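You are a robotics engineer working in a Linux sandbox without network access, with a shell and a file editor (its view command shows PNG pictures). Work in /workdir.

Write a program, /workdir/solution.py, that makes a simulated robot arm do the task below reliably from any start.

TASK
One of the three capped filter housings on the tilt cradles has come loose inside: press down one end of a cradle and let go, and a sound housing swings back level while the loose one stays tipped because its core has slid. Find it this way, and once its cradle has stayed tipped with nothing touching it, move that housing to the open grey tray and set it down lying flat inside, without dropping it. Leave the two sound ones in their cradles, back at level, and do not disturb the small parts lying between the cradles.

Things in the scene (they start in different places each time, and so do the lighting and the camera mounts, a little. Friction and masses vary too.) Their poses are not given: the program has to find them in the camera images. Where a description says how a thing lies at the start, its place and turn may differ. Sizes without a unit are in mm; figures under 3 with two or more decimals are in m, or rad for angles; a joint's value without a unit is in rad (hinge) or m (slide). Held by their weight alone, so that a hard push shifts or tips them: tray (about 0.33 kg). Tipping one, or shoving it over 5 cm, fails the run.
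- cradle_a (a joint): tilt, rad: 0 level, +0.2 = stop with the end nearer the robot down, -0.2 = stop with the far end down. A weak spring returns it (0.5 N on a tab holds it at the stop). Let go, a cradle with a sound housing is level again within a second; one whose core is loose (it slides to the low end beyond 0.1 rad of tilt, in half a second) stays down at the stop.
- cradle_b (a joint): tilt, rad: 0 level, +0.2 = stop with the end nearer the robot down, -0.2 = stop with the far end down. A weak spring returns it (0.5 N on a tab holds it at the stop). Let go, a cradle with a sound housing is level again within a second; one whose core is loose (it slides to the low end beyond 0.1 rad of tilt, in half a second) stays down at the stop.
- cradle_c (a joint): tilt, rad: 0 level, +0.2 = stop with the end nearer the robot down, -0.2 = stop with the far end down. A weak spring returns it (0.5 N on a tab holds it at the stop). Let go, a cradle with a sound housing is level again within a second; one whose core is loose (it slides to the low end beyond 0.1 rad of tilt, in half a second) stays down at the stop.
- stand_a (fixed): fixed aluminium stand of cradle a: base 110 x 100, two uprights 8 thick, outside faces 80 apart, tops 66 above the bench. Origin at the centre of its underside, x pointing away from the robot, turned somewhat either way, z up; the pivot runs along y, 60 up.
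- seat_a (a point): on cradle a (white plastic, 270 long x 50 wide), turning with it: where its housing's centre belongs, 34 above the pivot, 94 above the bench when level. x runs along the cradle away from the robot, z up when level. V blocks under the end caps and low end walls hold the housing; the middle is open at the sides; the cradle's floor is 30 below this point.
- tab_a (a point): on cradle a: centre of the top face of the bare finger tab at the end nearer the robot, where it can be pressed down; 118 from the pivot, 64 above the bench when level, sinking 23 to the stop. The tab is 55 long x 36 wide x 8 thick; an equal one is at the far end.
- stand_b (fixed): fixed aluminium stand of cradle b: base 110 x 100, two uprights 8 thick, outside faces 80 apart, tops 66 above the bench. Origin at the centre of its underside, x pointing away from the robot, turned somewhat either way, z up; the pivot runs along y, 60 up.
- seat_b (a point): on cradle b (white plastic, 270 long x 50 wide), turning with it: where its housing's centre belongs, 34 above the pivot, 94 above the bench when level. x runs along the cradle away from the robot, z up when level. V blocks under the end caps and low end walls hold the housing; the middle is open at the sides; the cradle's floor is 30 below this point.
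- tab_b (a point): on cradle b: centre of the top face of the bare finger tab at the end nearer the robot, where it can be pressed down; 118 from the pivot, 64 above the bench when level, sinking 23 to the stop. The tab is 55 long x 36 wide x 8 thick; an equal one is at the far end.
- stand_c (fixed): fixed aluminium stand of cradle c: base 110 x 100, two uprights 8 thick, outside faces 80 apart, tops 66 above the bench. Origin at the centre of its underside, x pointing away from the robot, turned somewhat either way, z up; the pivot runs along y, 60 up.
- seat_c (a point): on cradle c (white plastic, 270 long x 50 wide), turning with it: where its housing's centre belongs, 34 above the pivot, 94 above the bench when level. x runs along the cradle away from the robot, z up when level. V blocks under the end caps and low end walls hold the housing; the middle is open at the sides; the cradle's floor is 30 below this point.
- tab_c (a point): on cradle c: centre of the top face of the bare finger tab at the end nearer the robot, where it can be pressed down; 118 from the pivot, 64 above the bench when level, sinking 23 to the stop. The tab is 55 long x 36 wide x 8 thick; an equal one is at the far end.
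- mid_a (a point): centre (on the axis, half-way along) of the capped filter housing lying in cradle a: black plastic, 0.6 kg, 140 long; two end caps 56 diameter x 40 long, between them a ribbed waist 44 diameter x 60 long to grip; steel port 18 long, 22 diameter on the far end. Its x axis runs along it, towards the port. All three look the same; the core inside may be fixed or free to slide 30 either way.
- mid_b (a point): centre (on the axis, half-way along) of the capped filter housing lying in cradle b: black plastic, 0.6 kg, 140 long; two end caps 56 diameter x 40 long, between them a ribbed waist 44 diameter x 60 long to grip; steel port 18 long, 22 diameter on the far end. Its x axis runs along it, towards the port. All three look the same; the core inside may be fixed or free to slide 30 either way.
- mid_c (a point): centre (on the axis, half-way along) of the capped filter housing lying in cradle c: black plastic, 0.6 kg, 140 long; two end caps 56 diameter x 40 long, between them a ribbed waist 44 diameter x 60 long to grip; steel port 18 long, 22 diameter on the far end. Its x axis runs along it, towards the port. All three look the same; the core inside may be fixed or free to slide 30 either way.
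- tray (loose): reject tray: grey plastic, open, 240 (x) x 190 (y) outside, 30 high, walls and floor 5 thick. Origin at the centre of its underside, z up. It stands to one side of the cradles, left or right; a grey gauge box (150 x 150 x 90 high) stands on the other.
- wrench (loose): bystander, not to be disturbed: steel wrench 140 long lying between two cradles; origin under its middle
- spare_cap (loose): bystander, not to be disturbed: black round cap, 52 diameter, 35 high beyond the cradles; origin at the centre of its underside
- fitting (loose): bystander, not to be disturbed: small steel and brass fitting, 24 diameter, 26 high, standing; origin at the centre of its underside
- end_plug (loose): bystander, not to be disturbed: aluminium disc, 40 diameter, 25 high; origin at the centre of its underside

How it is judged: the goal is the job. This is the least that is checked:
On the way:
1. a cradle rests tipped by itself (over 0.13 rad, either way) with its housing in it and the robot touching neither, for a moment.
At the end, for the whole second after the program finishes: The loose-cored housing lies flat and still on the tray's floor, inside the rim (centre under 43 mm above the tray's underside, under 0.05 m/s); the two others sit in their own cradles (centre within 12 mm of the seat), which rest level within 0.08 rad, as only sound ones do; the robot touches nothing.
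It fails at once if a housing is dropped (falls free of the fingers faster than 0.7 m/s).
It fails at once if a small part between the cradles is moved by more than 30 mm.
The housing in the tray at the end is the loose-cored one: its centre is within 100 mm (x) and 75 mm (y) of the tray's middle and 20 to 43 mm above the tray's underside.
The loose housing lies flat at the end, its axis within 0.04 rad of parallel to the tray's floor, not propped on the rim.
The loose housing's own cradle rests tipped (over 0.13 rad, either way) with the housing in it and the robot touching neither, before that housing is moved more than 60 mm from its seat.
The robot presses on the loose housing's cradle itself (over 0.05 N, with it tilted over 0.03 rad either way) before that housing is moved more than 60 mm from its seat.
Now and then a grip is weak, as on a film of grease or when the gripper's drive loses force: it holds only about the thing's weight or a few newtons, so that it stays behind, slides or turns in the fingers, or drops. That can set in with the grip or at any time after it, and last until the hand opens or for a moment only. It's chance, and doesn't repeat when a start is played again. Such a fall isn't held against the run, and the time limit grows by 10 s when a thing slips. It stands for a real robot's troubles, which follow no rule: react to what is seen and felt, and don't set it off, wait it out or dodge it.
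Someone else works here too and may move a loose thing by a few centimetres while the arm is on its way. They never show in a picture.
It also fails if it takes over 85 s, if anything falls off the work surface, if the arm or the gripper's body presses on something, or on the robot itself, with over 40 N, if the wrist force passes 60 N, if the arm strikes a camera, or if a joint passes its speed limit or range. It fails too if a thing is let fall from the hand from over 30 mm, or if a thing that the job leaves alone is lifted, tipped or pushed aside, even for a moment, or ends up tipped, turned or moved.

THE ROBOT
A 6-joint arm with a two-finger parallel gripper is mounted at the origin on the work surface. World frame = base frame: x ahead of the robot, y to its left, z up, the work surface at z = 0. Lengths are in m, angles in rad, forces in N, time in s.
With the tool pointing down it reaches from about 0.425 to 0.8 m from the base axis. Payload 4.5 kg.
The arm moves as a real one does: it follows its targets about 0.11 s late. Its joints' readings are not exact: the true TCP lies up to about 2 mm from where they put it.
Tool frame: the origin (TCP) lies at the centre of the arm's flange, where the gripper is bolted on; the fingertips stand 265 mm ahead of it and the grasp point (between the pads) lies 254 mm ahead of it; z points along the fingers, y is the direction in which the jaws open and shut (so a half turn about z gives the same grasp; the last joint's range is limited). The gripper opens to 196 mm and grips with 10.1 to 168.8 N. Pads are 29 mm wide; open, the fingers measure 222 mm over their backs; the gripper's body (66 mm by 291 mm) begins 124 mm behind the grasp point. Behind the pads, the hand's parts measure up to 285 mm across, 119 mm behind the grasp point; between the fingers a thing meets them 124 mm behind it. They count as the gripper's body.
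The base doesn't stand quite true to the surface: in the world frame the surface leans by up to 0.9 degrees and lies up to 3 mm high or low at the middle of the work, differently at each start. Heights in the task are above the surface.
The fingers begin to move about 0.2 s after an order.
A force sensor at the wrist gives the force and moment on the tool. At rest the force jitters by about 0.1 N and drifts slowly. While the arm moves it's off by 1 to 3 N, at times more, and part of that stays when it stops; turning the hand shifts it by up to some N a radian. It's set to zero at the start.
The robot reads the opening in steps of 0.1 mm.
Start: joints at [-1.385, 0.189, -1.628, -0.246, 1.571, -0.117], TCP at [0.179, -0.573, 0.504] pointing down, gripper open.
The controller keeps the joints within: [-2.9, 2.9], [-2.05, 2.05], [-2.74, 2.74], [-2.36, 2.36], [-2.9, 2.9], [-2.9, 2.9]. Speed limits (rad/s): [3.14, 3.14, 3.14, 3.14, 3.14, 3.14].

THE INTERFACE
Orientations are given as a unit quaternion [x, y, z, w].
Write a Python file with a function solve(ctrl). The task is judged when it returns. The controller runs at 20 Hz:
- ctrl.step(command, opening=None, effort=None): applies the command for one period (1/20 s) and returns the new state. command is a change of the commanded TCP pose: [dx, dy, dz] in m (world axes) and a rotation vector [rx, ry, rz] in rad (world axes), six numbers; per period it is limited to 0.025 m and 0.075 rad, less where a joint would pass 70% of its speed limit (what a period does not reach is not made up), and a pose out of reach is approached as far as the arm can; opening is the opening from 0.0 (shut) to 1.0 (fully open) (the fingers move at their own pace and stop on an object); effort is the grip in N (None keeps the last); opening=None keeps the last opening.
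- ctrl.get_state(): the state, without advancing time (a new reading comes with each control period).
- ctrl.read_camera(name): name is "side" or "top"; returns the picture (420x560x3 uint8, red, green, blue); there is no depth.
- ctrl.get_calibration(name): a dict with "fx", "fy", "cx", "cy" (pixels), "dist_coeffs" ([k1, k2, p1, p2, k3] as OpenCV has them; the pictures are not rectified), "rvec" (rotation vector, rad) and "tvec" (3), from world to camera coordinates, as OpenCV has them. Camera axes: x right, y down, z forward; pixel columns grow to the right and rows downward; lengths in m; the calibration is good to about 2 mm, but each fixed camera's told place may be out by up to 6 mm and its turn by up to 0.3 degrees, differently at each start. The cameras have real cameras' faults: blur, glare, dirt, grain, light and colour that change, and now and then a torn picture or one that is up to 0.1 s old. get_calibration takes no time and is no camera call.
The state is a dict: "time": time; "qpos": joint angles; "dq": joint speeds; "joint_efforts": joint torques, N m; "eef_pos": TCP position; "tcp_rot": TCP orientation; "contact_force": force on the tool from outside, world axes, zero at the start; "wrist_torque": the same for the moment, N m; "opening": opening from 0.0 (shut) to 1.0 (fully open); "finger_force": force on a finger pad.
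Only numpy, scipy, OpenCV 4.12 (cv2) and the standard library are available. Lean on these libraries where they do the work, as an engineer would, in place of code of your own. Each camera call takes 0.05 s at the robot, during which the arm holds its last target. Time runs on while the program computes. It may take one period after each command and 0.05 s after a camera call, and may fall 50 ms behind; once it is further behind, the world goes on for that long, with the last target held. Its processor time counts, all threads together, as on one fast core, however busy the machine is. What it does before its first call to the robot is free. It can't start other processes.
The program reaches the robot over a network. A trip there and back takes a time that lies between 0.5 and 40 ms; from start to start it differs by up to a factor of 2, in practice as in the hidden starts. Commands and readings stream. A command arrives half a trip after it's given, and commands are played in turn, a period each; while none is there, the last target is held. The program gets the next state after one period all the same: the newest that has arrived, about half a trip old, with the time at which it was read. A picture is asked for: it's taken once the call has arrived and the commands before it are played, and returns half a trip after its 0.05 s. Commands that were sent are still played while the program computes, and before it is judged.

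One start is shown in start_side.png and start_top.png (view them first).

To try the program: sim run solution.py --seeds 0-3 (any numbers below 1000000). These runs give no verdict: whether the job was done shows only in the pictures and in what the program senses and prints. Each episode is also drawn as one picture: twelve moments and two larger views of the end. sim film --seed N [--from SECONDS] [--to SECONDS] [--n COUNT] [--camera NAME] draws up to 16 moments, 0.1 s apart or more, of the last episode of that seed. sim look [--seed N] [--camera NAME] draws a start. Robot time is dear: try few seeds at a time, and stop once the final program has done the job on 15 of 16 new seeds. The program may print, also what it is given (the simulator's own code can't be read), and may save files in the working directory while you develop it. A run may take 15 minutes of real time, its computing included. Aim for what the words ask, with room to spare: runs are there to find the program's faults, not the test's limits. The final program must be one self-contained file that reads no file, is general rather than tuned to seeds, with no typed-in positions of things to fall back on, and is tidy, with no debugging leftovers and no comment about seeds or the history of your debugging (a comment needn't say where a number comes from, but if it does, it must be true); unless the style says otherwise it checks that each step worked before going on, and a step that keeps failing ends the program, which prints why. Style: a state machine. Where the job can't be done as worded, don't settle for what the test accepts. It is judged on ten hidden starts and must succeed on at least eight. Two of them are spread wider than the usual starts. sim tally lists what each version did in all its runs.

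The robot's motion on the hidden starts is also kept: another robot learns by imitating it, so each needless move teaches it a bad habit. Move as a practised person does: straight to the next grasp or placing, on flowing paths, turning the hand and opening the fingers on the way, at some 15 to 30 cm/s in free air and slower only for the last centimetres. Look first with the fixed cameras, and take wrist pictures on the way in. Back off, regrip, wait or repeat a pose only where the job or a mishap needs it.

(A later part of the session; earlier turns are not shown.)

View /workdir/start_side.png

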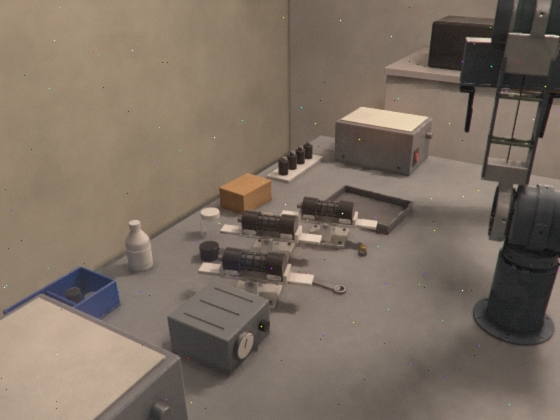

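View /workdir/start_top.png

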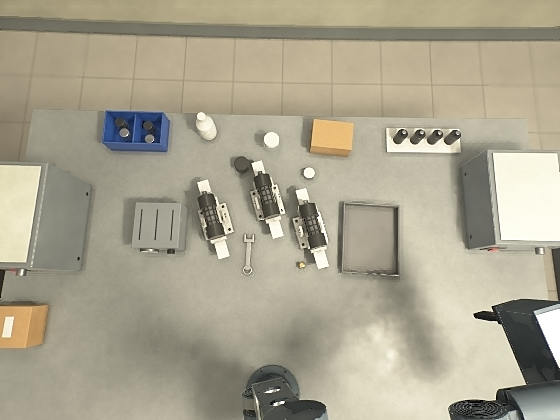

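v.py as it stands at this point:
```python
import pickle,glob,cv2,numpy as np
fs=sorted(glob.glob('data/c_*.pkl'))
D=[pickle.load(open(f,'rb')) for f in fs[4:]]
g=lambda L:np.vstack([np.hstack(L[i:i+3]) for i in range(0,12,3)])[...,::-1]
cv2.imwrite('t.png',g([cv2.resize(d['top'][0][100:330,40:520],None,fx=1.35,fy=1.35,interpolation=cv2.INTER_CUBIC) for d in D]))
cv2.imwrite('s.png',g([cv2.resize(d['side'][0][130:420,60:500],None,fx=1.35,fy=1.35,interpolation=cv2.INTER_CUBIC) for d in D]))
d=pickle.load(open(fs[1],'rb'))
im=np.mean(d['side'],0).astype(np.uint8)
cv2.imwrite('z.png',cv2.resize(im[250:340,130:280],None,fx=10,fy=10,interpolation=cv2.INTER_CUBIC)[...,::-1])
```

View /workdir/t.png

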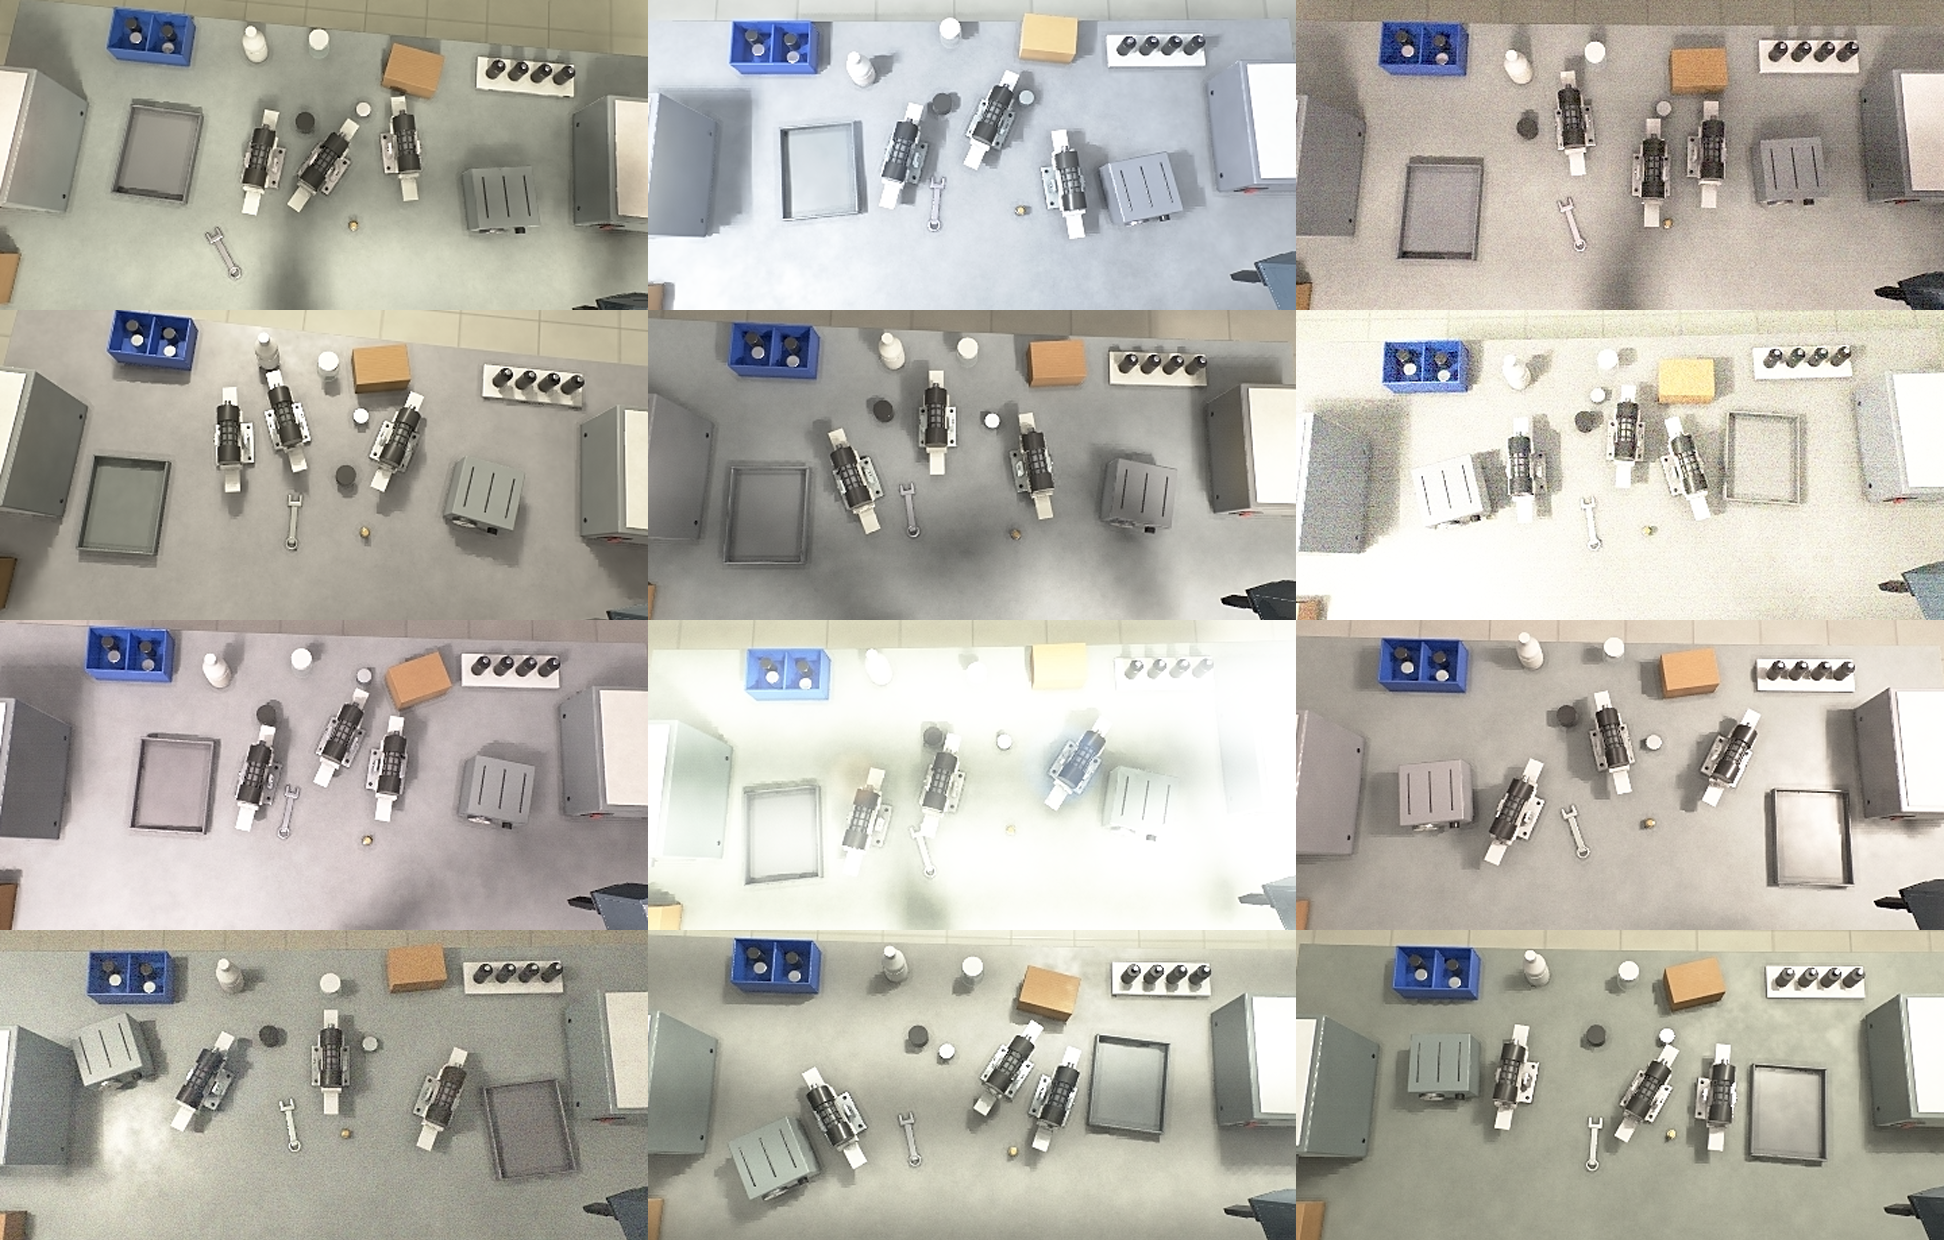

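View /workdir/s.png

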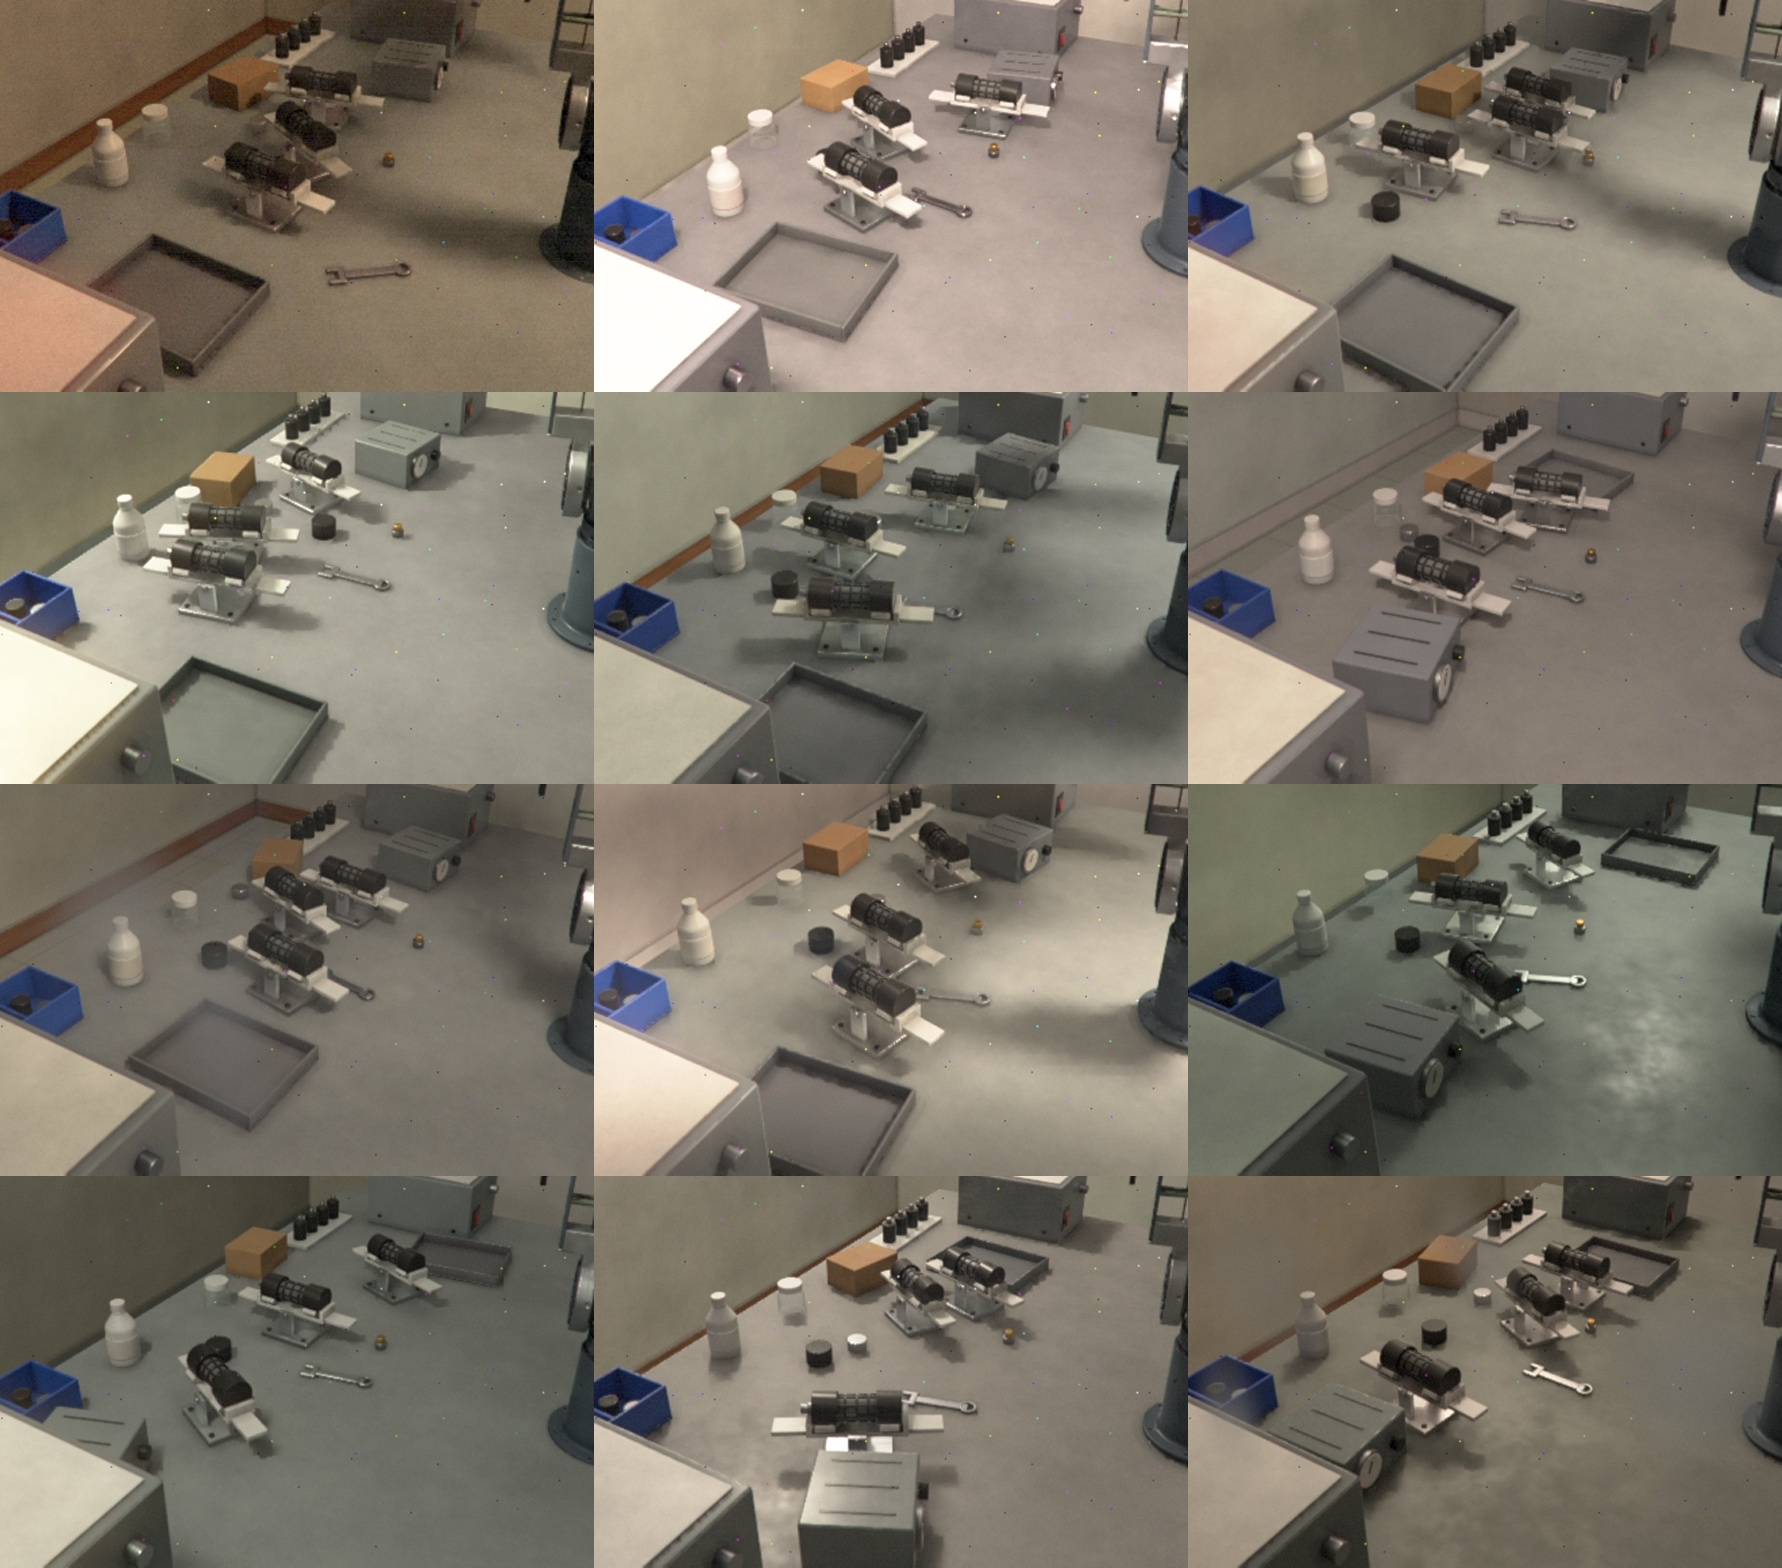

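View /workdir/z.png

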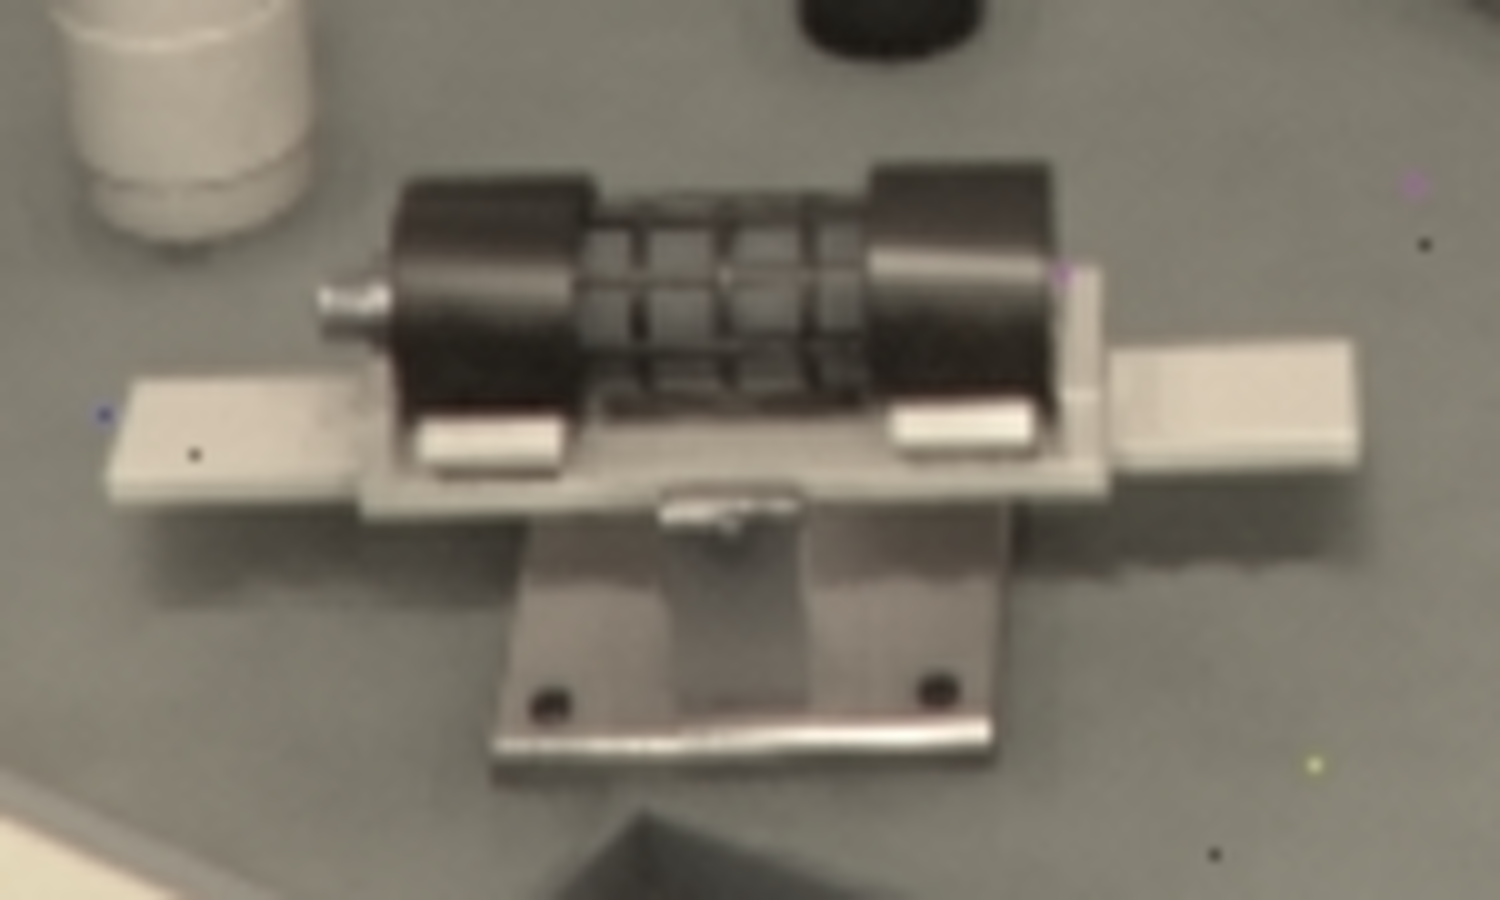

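```bash
cd /workdir; cat > vis.py <<'E'
"""Find the filter housing with the loose core and lay it in the reject tray.

The two fixed cameras locate the cradles and the tray by matching 3-D outlines.
A state machine then presses each cradle to its stop, watches whether it comes
back, and carries the housing of the one that stays tipped to the tray.

A pose is (x, y, z, yaw, tilt); a positive tilt lowers the thing's -x end.
"""
import itertools
from dataclasses import dataclass, field

import cv2
import numpy as np
from scipy.spatial.transform import Rotation

cv2.setNumThreads(1)

# Geometry of the things (m, rad).
PIVOT_HEIGHT = 0.060
SEAT = np.array([0.0, 0.0, 0.034])          # housing centre, from the pivot
STOP_TILT = 0.2
TAB_ROOT, TAB_END, TAB_HALF_WIDTH, TAB_TOP = 0.080, 0.135, 0.018, 0.004
CAP_RADIUS, WAIST_RADIUS = 0.028, 0.022
HALF_LENGTH, HALF_WAIST, PORT_LENGTH = 0.070, 0.030, 0.018
TRAY_HALF = np.array([0.120, 0.095])
TRAY_HEIGHT, TRAY_WALL = 0.030, 0.005

# The part of the bench that is searched, and the cell size of its map.
SEARCH_LOW, SEARCH_HIGH = np.array([0.20, -0.80]), np.array([1.00, 0.80])
CELL = 0.004

EX, EY, EZ = np.eye(3)


class Failure(Exception):
    """A step that cannot be completed; the text says why."""


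def unit(v):
    return v / np.linalg.norm(v, axis=-1, keepdims=True)


def axes(poses):
    """Rotation matrices of one pose or of many."""
    angles = np.asarray(poses)[..., 3:5] * [1, -1]
    return Rotation.from_euler("ZY", angles).as_matrix()


def to_world(pose, point):
    return pose[:3] + axes(pose) @ point


def to_local(pose, point):
    return axes(pose).T @ (point - pose[:3])


def grid(*offsets):
    """All combinations of the offsets given for x, y, z, yaw and tilt."""
    return np.array(list(itertools.product(*map(np.atleast_1d, offsets))), float)


def span(half, count):
    return np.linspace(-half, half, count)


# ---------------------------------------------------------------- pictures

class Camera:
    """A fixed camera, giving undistorted grey pictures."""

    def __init__(self, ctrl, name):
        self.ctrl, self.name = ctrl, name
        cal = ctrl.get_calibration(name)
        k = np.array([[cal["fx"], 0, cal["cx"]], [0, cal["fy"], cal["cy"]], [0, 0, 1]])
        rot = Rotation.from_rotvec(np.ravel(cal["rvec"])).as_matrix()
        shift = np.ravel(cal["tvec"])
        self.focal = cal["fx"]
        self.centre = -rot.T @ shift
        self.matrix = k @ np.column_stack([rot, shift])
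        self.maps = cv2.initUndistortRectifyMap(
            k, np.asarray(cal["dist_coeffs"], float), None, k, (560, 420), cv2.CV_32FC1)
        self.picture = None

    def shoot(self, count=1):
        """Take a new picture; the median of several is rid of tears and grain."""
        frames = [cv2.cvtColor(self.ctrl.read_camera(self.name), cv2.COLOR_RGB2GRAY)
                  for _ in range(count)]
        grey = np.sort(frames, axis=0)[count // 2] if count > 1 else frames[0]
        calm = cv2.medianBlur(grey, 3)
        grey = np.where(cv2.absdiff(grey, calm) > 45, calm, grey).astype(np.float32)
        grey = cv2.remap(grey, *self.maps, cv2.INTER_LINEAR, borderMode=cv2.BORDER_REPLICATE)
        self.picture = cv2.GaussianBlur(grey, (0, 0), 0.6)

    def sample(self, poses, points):
        """Brightness at points fixed to a thing: one row for each of its poses."""
        lens = self.matrix[:, :3]
        turn = (lens @ axes(poses)).astype(np.float32)
        move = (poses[:, :3] @ lens.T + self.matrix[:, 3]).astype(np.float32)
        u, v, w = (turn[:, i] @ points.T.astype(np.float32) + move[:, i:i + 1] for i in range(3))
        return cv2.remap(self.picture, u / w, v / w, cv2.INTER_LINEAR,
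                         borderMode=cv2.BORDER_REPLICATE)

    def plan(self, height):
        """The picture as a map of the plane at a height: rows along y, columns along x."""
        cells = np.array([[CELL, 0, SEARCH_LOW[0]], [0, CELL, SEARCH_LOW[1]],
                          [0, 0, height], [0, 0, 1]])
        size = np.round((SEARCH_HIGH - SEARCH_LOW) / CELL).astype(int)
        return cv2.warpPerspective(self.picture, self.matrix @ cells, tuple(size),
                                   flags=cv2.INTER_LINEAR | cv2.WARP_INVERSE_MAP,
                                   borderMode=cv2.BORDER_REPLICATE)


class Outline:
    """Edges of a thing as one camera sees them, as pairs of points across each edge.

    Each edge is (points, tangents, direction to its brighter side) in the thing's frame.
    """

    def __init__(self, camera, pose, edges):
        self.camera = camera
        eye = to_local(pose, camera.centre)
        points, tangents, bright = (
            np.vstack([np.broadcast_to(edge[i], edge[0].shape) for edge in edges])
            for i in range(3))
        across = unit(np.cross(tangents, eye - points))
        across *= np.where(np.sum(across * bright, axis=1) < 0, -1, 1)[:, None]
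        pixel = np.linalg.norm(eye) / camera.focal
        self.points = points
        self.pairs = np.vstack([points + pixel * across, points - pixel * across])
        self.weights = np.ones(len(points), np.float32)

    def contrast(self, poses):
        """Step in brightness across each edge point, compressed so that faint edges count."""
        bright, dark = np.hsplit(self.camera.sample(np.atleast_2d(poses), self.pairs), 2)
        step = bright - dark
        return step / np.sqrt(np.abs(step) + 6)

    def strength(self, poses):
        """Mean contrast of the edges, with the expected sides bright."""
        return self.contrast(poses) @ self.weights / np.abs(self.weights).sum()

    def learn(self, pose):
        """Remember how the edges look in the present picture."""
        self.weights = self.weights * self.contrast(pose)[0]

    def likeness(self, poses):
        """Agreement with the remembered look: about 1 where the thing is, 0 elsewhere."""
        return self.contrast(poses) @ self.weights / (self.weights @ self.weights + 1e-6)


def segment(start, end, bright, count):
    start, end = np.asarray(start, float), np.asarray(end, float)
    share = (np.arange(count)[:, None] + 0.5) / count
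    return start + share * (end - start), end - start, np.asarray(bright, float)


def housing_edges(eye, centre=np.zeros(3)):
    """Silhouette of a housing along x, seen from the eye."""
    facing = unit((eye - centre) * [0, 1, 1])
    beside = np.cross(EX, facing)
    edges = []
    for side in (-1, 1):
        out = side * beside
        waist = centre + WAIST_RADIUS * out
        edges.append(segment(waist - 0.022 * EX, waist + 0.022 * EX, out, 8))
        for end in (-1, 1):
            cap = centre + CAP_RADIUS * out
            edges.append(segment(cap + end * HALF_WAIST * EX, cap + end * HALF_LENGTH * EX, out, 10))
        angle = np.linspace(0.25, np.pi - 0.25, 14)[:, None]
        bulge = facing * (-1 if side * eye[0] > HALF_LENGTH else 1)
        spoke = np.cos(angle) * beside + np.sin(angle) * bulge
        edges.append((centre + side * HALF_LENGTH * EX + CAP_RADIUS * spoke,
                      np.cross(EX, spoke), side * EX))
    return edges


def tab_edges(eye):
    """Silhouette of a cradle's two white tabs."""
    def level(out):
        return -TAB_TOP if eye @ out > TAB_END * abs(out[0]) else TAB_TOP

    edges = []
    for end in (-1, 1):
        z = level(end * EX)
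        edges.append(segment((end * TAB_END, -TAB_HALF_WIDTH, z),
                             (end * TAB_END, TAB_HALF_WIDTH, z), -end * EX, 8))
        for side in (-1, 1):
            y, z = side * TAB_HALF_WIDTH, level(side * EY)
            edges.append(segment((end * (TAB_ROOT + 0.01), y, z), (end * TAB_END, y, z), -side * EY, 9))
    return edges


def behind_housing(eye, points, housing):
    """Which world points the housing at a pose hides from the eye."""
    balls = housing[:3] + span(HALF_LENGTH - 0.015, 7)[:, None] * axes(housing)[:, 0]
    rays = unit(eye - points)[:, None]
    reach = balls - points[:, None]
    along = np.sum(reach * rays, axis=2)
    miss = np.linalg.norm(reach - along[..., None] * rays, axis=2)
    return np.any((along > CAP_RADIUS) & (miss < CAP_RADIUS), axis=1)


def seated(cradle):
    """Pose of the housing in a cradle."""
    return np.r_[to_world(cradle, SEAT), cradle[3:]]


def cradle_outline(camera, pose, others=(), extra=()):
    """Outline of a cradle with its housing, less what the housings hide."""
    eye = to_local(pose, camera.centre)
    body = housing_edges(eye, SEAT)
    outline = Outline(camera, pose, body + tab_edges(eye) + list(extra))
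    count = sum(len(edge[0]) for edge in body)
    world = outline.points @ axes(pose).T + pose[:3]
    hidden = behind_housing(camera.centre, world, seated(pose))
    hidden[:count] = (outline.points[:count, 2] < SEAT[2] - 0.012) & (unit(eye)[2] < 0.8)
    for other in others:
        hidden |= behind_housing(camera.centre, world, seated(other))
    outline.weights[hidden] = 0
    return outline


TRAY_RUN = 7        # points in each straight run of the tray's outline


def tray_outline(camera, pose):
    """The top and the visible foot of each of the tray's walls, inside and outside."""
    eye = to_local(pose, camera.centre)
    edges = []
    for axis, side in itertools.product((0, 1), (-1, 1)):
        out, along = side * np.eye(3)[axis], np.eye(3)[1 - axis]
        outer, inner = TRAY_HALF[axis], TRAY_HALF[axis] - TRAY_WALL
        foot = outer * out if eye @ out > outer else inner * out + TRAY_WALL * EZ
        cuts = span(TRAY_HALF[1 - axis] - 0.012, 3)
        for middle in (outer * out + TRAY_HEIGHT * EZ, inner * out + TRAY_HEIGHT * EZ, foot):
            edges += [segment(middle + a * along, middle + b * along, out, TRAY_RUN)
                      for a, b in zip(cuts, cuts[1:])]
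    return Outline(camera, pose, edges)


def tray_strength(outline, poses):
    """Mean contrast of the tray's edges, whichever side of each is the brighter."""
    contrast = outline.contrast(poses)
    return np.abs(contrast.reshape(len(contrast), -1, TRAY_RUN).mean(axis=2)).mean(axis=1)


def best_of(score, poses):
    values = score(poses)
    return poses[np.argmax(values)], float(values.max())


def refine(score, pose, steps, rounds=4):
    """Climb to the best pose nearby on ever finer grids; a step of 0 holds that value."""
    offsets = grid(*[span(2 * step, 5) if step else 0 for step in steps])
    for level in range(rounds):
        pose, value = best_of(score, pose + offsets / 2 ** level)
    return pose, value


def peaks(scores, yaws, height, count, apart):
    """The best poses in a stack of score maps, one map for each yaw."""
    best, turn = scores.max(axis=0), scores.argmax(axis=0)
    found = []
    for _ in range(count):
        column, row = cv2.minMaxLoc(best)[3]
        place = SEARCH_LOW + CELL * np.array([column, row])
        found.append(np.r_[place, height, yaws[turn[row, column]], 0])
        cv2.circle(best, (column, row), round(apart / CELL), -1e6, -1)
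    return found


def housing_guesses(camera, height, yaws, count):
    """Where the map at a height shows a dark bar of a housing's size."""
    plan = camera.plan(height)
    x, y = np.meshgrid(*[np.arange(-24, 25) * CELL] * 2)
    scores = []
    for yaw in yaws:
        along = np.abs(x * np.cos(yaw) + y * np.sin(yaw))
        across = np.abs(y * np.cos(yaw) - x * np.sin(yaw))
        radius = np.where(along < HALF_WAIST, WAIST_RADIUS, CAP_RADIUS)
        body = (along < HALF_LENGTH) & (across < radius)
        rim = (along < HALF_LENGTH + 0.016) & (across < radius + 0.012) & ~body
        scores.append(cv2.filter2D(plan, -1, (rim / rim.sum() - body / body.sum()).astype(np.float32)))
    return peaks(np.array(scores), yaws, height, count, 0.06)


def tray_guesses(camera, count):
    """Where the map shows four straight edges spaced like the tray's walls."""
    height = 0.6 * TRAY_HEIGHT
    plan = camera.plan(height)
    size = plan.shape[::-1]
    side = int(np.hypot(*size))
    half = np.round((TRAY_HALF - TRAY_WALL / 2) / CELL).astype(int)
    yaws = span(0.75, 21)
    scores = []
    for yaw in yaws:
        turn = cv2.getRotationMatrix2D((size[0] / 2, size[1] / 2), np.degrees(yaw), 1)
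        turn[:, 2] += (side - np.array(size)) / 2
        turned = cv2.warpAffine(plan, turn, (side, side), borderMode=cv2.BORDER_REPLICATE)
        score = 1
        for axis in (0, 1):
            def box(length, width):
                return (length, width) if axis else (width, length)

            slope = cv2.blur(cv2.Sobel(turned, -1, 1 - axis, axis, ksize=1), box(13, 1))
            wall = cv2.blur(np.sqrt(np.abs(slope)), box(2 * half[1 - axis] - 13, 3))
            score = score * np.roll(wall, half[axis], 1 - axis) * np.roll(wall, -half[axis], 1 - axis)
        scores.append(cv2.warpAffine(score, turn, size, flags=cv2.WARP_INVERSE_MAP))
    return peaks(np.array(scores), yaws, height, count, 0.05)
E
cat > dev.py <<'E'
import pickle,glob,cv2,numpy as np,time
class Fake:
    def __init__(s,d): s.d=d; s.i=0
    def get_calibration(s,n): return s.d[n+'_cal']
    def read_camera(s,n): s.i+=1; return s.d[n][s.i%len(s.d[n])]
def load(): return [pickle.load(open(f,'rb')) for f in sorted(glob.glob('data/c_*.pkl'))]
def draw(im,V,o,pose,k,col):
    w=o.points[o.weights!=0]@V.axes(pose).T+pose[:3]
    u=np.c_[w,np.ones(len(w))]@o.camera.matrix.T;u=u[:,:2]/u[:,2:]
    for p in u: cv2.circle(im,tuple(np.round((p+.5)*k-.5).astype(int)),1,col,-1)
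def big(cam,k): return cv2.cvtColor(cv2.resize(cam.picture,None,fx=k,fy=k,interpolation=cv2.INTER_CUBIC).clip(0,255).astype(np.uint8),cv2.COLOR_GRAY2BGR)
E
cat > t1.py <<'E'
from dev import *
import vis as V
from vis import *
np.set_printoptions(precision=3,suppress=True,linewidth=200)
T=[];S=[]
for i,d in enumerate(load()):
    c=Fake(d);top,side=Camera(c,'top'),Camera(c,'side');top.shoot(3);side.shoot(3)
    t0=time.process_time()
    R=[]
    for g in housing_guesses(top,.094,span(.8,17),8):
        g[2]=.06
        o=cradle_outline(top,g); R.append(refine(o.strength,g,(.005,.004,0,.05,0)))
    R.sort(key=lambda r:-r[1]);t1=time.process_time()
    print(i,np.array([r[1] for r in R]),round(t1-t0,3))
    it,is_=big(top,3),big(side,3)
    P=[r[0] for r in R[:3]]
    for p in P:
        draw(it,V,cradle_outline(top,p),p,3,(0,0,255))
        o=cradle_outline(side,p,[q for q in P if q is not p])
        q,v=refine(o.strength,p,(.007,.009,0,.02,0))
        q2,v2=refine(o.strength,q,(.002,.003,0,.02,.02))
        print('   ',p[[0,1,3]],(q-p)[[0,1,3]],round(v,2),q2[4].round(3))
        draw(is_,V,o,q,3,(0,0,255))
    t0=time.process_time();R=[]
    for g in tray_guesses(top,6):
        g[2]=0
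        if min(np.linalg.norm(g[:2]-p[:2]) for p in P)<.13: continue
        o=tray_outline(top,g); p,v=refine(lambda x:tray_strength(o,x),g,(.004,.004,0,.03,0))
        o2=tray_outline(side,p); q,v2=refine(lambda x:tray_strength(o2,x),p,(.005,.006,0,.0,0))
        R.append((p,v,q,v2))
    R.sort(key=lambda r:-r[1]-r[3]);p,v,q,v2=R[0]
    print('  tray',p[[0,1,3]],(q-p)[:2],np.array([(r[1],r[3]) for r in R]).ravel(),round(time.process_time()-t0,3))
    draw(it,V,tray_outline(top,p),p,3,(0,255,0));draw(is_,V,tray_outline(side,q),q,3,(0,255,0))
    T.append(it[390:930,240:1440]);S.append(is_[480:1230,330:1330])
for j in range(2):
    g=lambda L:np.vstack([np.hstack(L[i:i+2]) for i in range(8*j,8*j+8,2)])
    cv2.imwrite(f't{j}.png',g(T));cv2.imwrite(f's{j}.png',g(S))
E
python3 t1.py
```

```text
0 [8.142 7.766 7.655 2.885 2.369 2.277 2.046 1.982] 0.508
    [ 0.457 -0.294 -0.563] [ 0.002 -0.001 -0.018] 5.82 0.005
    [ 0.569  0.092 -0.288] [ 0.002 -0.001 -0.028] 5.97 0.002
    [ 0.634 -0.102 -0.294] [ 0.003 -0.003 -0.02 ] 7.13 0.005
  tray [ 0.484 -0.509 -0.098] [0.016 0.006] [4.092 2.591 3.796 2.641 3.324 0.954 3.231 1.   ] 0.21
1 [8.708 7.404 3.56  2.549 2.444 1.847 1.799 1.6  ] 0.418
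    [ 0.653 -0.193 -0.2  ] [-0.015  0.015 -0.008] 6.0 -0.032
    [0.601 0.34  0.594] [-0.012 -0.001  0.003] 6.66 0.007
    [0.225 0.707 0.019] [ 0.025 -0.018 -0.053] 0.27 0.047
  tray [0.439 0.486 0.045] [-0.011  0.   ] [4.394 1.622 2.826 1.215 2.194 1.563] 0.211
2 [8.055 7.589 7.576 3.455 3.114 2.443 2.439 2.256] 0.396
    [ 0.507 -0.254  0.031] [-0.001 -0.005  0.02 ] 5.1 -0.018
    [ 0.497  0.233 -0.156] [-0.001 -0.006  0.017] 5.25 -0.025
    [0.619 0.122 0.438] [-0.001 -0.002  0.028] 5.64 -0.035
  tray [ 0.451  0.495 -0.071] [-0.014 -0.003] [7.172 2.864 4.063 2.635] 0.159
3 [8.757 8.485 3.266 3.049 2.983 2.867 2.461 1.866] 0.412
    [ 0.634 -0.267 -0.025] [-0.002  0.016 -0.013] 6.53 -0.025
    [ 0.525  0.181 -0.194] [ 0.003  0.003 -0.01 ] 6.82 -0.005
    [0.199 0.706 0.019] [ 0.018  0.033 -0.018] 0.15 -0.018
  tray [ 0.549  0.363 -0.09 ] [0.    0.007] [5.624 3.958 1.955 1.849] 0.166
4 [8.384 8.081 7.769 2.242 1.743 1.438 1.379 1.034] 0.411
    [ 0.543  0.161 -0.094] [0.001 0.005 0.025] 3.92 -0.025
    [ 0.613 -0.198  0.181] [0.003 0.011 0.053] 4.51 -0.013
    [ 0.55   0.001 -0.512] [0.002 0.008 0.005] 4.2 -0.02
  tray [ 0.565  0.425 -0.049] [-0.004 -0.005] [4.46  1.776] 0.174
5 [7.745 7.739 7.378 2.958 2.224 2.173 1.979 1.649] 0.408
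    [ 0.487 -0.249  0.119] [-0.001  0.011  0.005] 7.02 -0.015
    [ 0.654 -0.067 -0.438] [-0.001  0.006  0.008] 7.5 -0.01
    [ 0.566  0.16  -0.263] [-0.001  0.001  0.003] 7.36 -0.008
  tray [0.534 0.374 0.082] [0.003 0.004] [5.164 4.056] 0.165
6 [8.036 7.783 7.721 2.768 2.439 2.3   2.25  2.204] 0.401
    [ 0.536 -0.099 -0.019] [ 0.006 -0.009  0.012] 4.6 -0.013
    [0.659 0.102 0.125] [ 0.008 -0.007  0.01 ] 4.7 0.002
    [ 0.583 -0.243 -0.037] [ 0.004 -0.008  0.002] 4.35 -0.002
  tray [ 0.452  0.432 -0.015] [-0.014  0.002] [5.683 3.687 2.432 1.443] 0.17
7 [9.163 8.258 8.157 2.885 2.564 2.061 1.896 1.19 ] 0.397
    [0.672 0.117 0.394] [ 0.011 -0.006 -0.01 ] 4.03 0.007
    [0.609 0.249 0.181] [ 0.01  -0.005 -0.005] 5.51 0.002
    [ 0.651 -0.17  -0.3  ] [ 0.005  0.006 -0.015] 7.0 -0.015
  tray [0.395 0.496 0.041] [0.011 0.002] [4.877 2.646 2.565 1.953 2.871 0.969] 0.197
8 [8.536 8.102 7.476 3.143 2.597 2.354 2.276 1.549] 0.415
    [0.681 0.069 0.044] [-0.003 -0.005  0.048] 4.52 -0.022
    [0.524 0.267 0.413] [-0.001 -0.01   0.005] 3.9 -0.01
    [ 0.576 -0.182  0.194] [-0.002 -0.011  0.017] 4.43 -0.015
  tray [ 0.818 -0.043  0.045] [0.018 0.016] [2.343 1.964 2.202 1.541 2.069 1.635] 0.174
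9 [7.188 6.774 5.602 2.888 2.781 2.347 1.999 1.536] 0.397
    [ 0.57  -0.179  0.25 ] [-0.013  0.027 -0.005] 4.88 -0.04
    [ 0.658 -0.027 -0.087] [-0.017  0.027  0.018] 5.88 -0.04
    [0.576 0.236 0.062] [-0.018  0.02   0.01 ] 4.47 -0.052
  tray [ 0.597 -0.374 -0.09 ] [-0.012  0.023] [3.692 2.354 3.982 1.914] 0.194
10 [8.468 8.231 7.8   4.008 2.762 2.458 2.056 1.602] 0.402
    [ 0.574 -0.187 -0.137] [-0.004  0.018  0.02 ] 4.83 -0.032
    [ 0.541  0.151 -0.2  ] [-0.003  0.01   0.017] 4.88 -0.023
    [ 0.649 -0.063 -0.4  ] [-0.004  0.015  0.013] 4.72 -0.025
  tray [ 0.534  0.368 -0.034] [-0.018  0.011] [6.177 2.71 ] 0.155
11 [6.172 5.81  5.452 2.528 2.418 1.774 1.58  1.421] 0.398
    [ 0.542  0.084 -0.256] [ 0.013  0.001 -0.037] 4.92 -0.018
    [ 0.451  0.276 -0.225] [ 0.012  0.002 -0.013] 3.94 -0.012
    [ 0.596 -0.266 -0.594] [ 0.013 -0.001 -0.005] 4.95 -0.002
  tray [0.441 0.492 0.09 ] [-0.009  0.008] [4.022 2.962 2.701 2.181] 0.159
12 [8.585 8.291 4.046 3.249 2.567 2.096 2.067 1.672] 0.392
    [ 0.477  0.246 -0.375] [ 0.004 -0.003 -0.01 ] 3.86 0.0
    [0.654 0.007 0.231] [ 0.011 -0.007 -0.008] 3.93 -0.002
    [ 0.624 -0.284 -0.338] [ 0.009 -0.018 -0.075] 3.97 -0.015
  tray [ 0.411 -0.5   -0.041] [ 0.003 -0.004] [6.12  4.636 3.781 1.727 3.412 1.704 3.342 1.288] 0.173
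13 [8.01  7.827 7.806 3.764 3.469 2.644 2.131 1.991] 0.392
    [ 0.53  -0.3   -0.406] [-0.008  0.002  0.   ] 4.9 -0.04
    [ 0.582  0.301 -0.475] [-0.008 -0.002  0.017] 5.16 -0.03
    [ 0.628 -0.022 -0.012] [-0.009  0.001  0.007] 5.2 -0.035
  tray [ 0.45  -0.52   0.116] [-0.011  0.011] [3.216 2.515 2.749 1.417 3.073 0.926 2.866 0.976 2.447 1.062 2.137 0.971] 0.192
14 [8.267 8.155 8.028 3.176 2.659 2.498 2.14  2.05 ] 0.402
    [0.459 0.326 0.55 ] [ 0.007 -0.006 -0.008] 4.42 -0.002
    [ 0.596 -0.103 -0.562] [ 0.01  -0.009 -0.005] 6.01 -0.005
    [ 0.521 -0.223 -0.344] [ 0.011 -0.012 -0.018] 5.17 -0.008
  tray [ 0.57  -0.418 -0.113] [ 0.008 -0.011] [6.282 4.048] 0.142
15 [8.291 8.181 7.545 2.618 2.32  2.165 2.131 1.543] 0.398
    [ 0.575  0.283 -0.137] [-0.003  0.001 -0.045] 3.92 -0.028
    [ 0.538 -0.06  -0.506] [-0.005  0.007 -0.04 ] 3.33 -0.038
    [ 0.529 -0.24  -0.1  ] [-0.007  0.008 -0.01 ] 4.12 -0.028
  tray [ 0.487 -0.419 -0.064] [0.002 0.02 ] [6.827 3.5   3.34  2.511 2.558 1.266] 0.164
```

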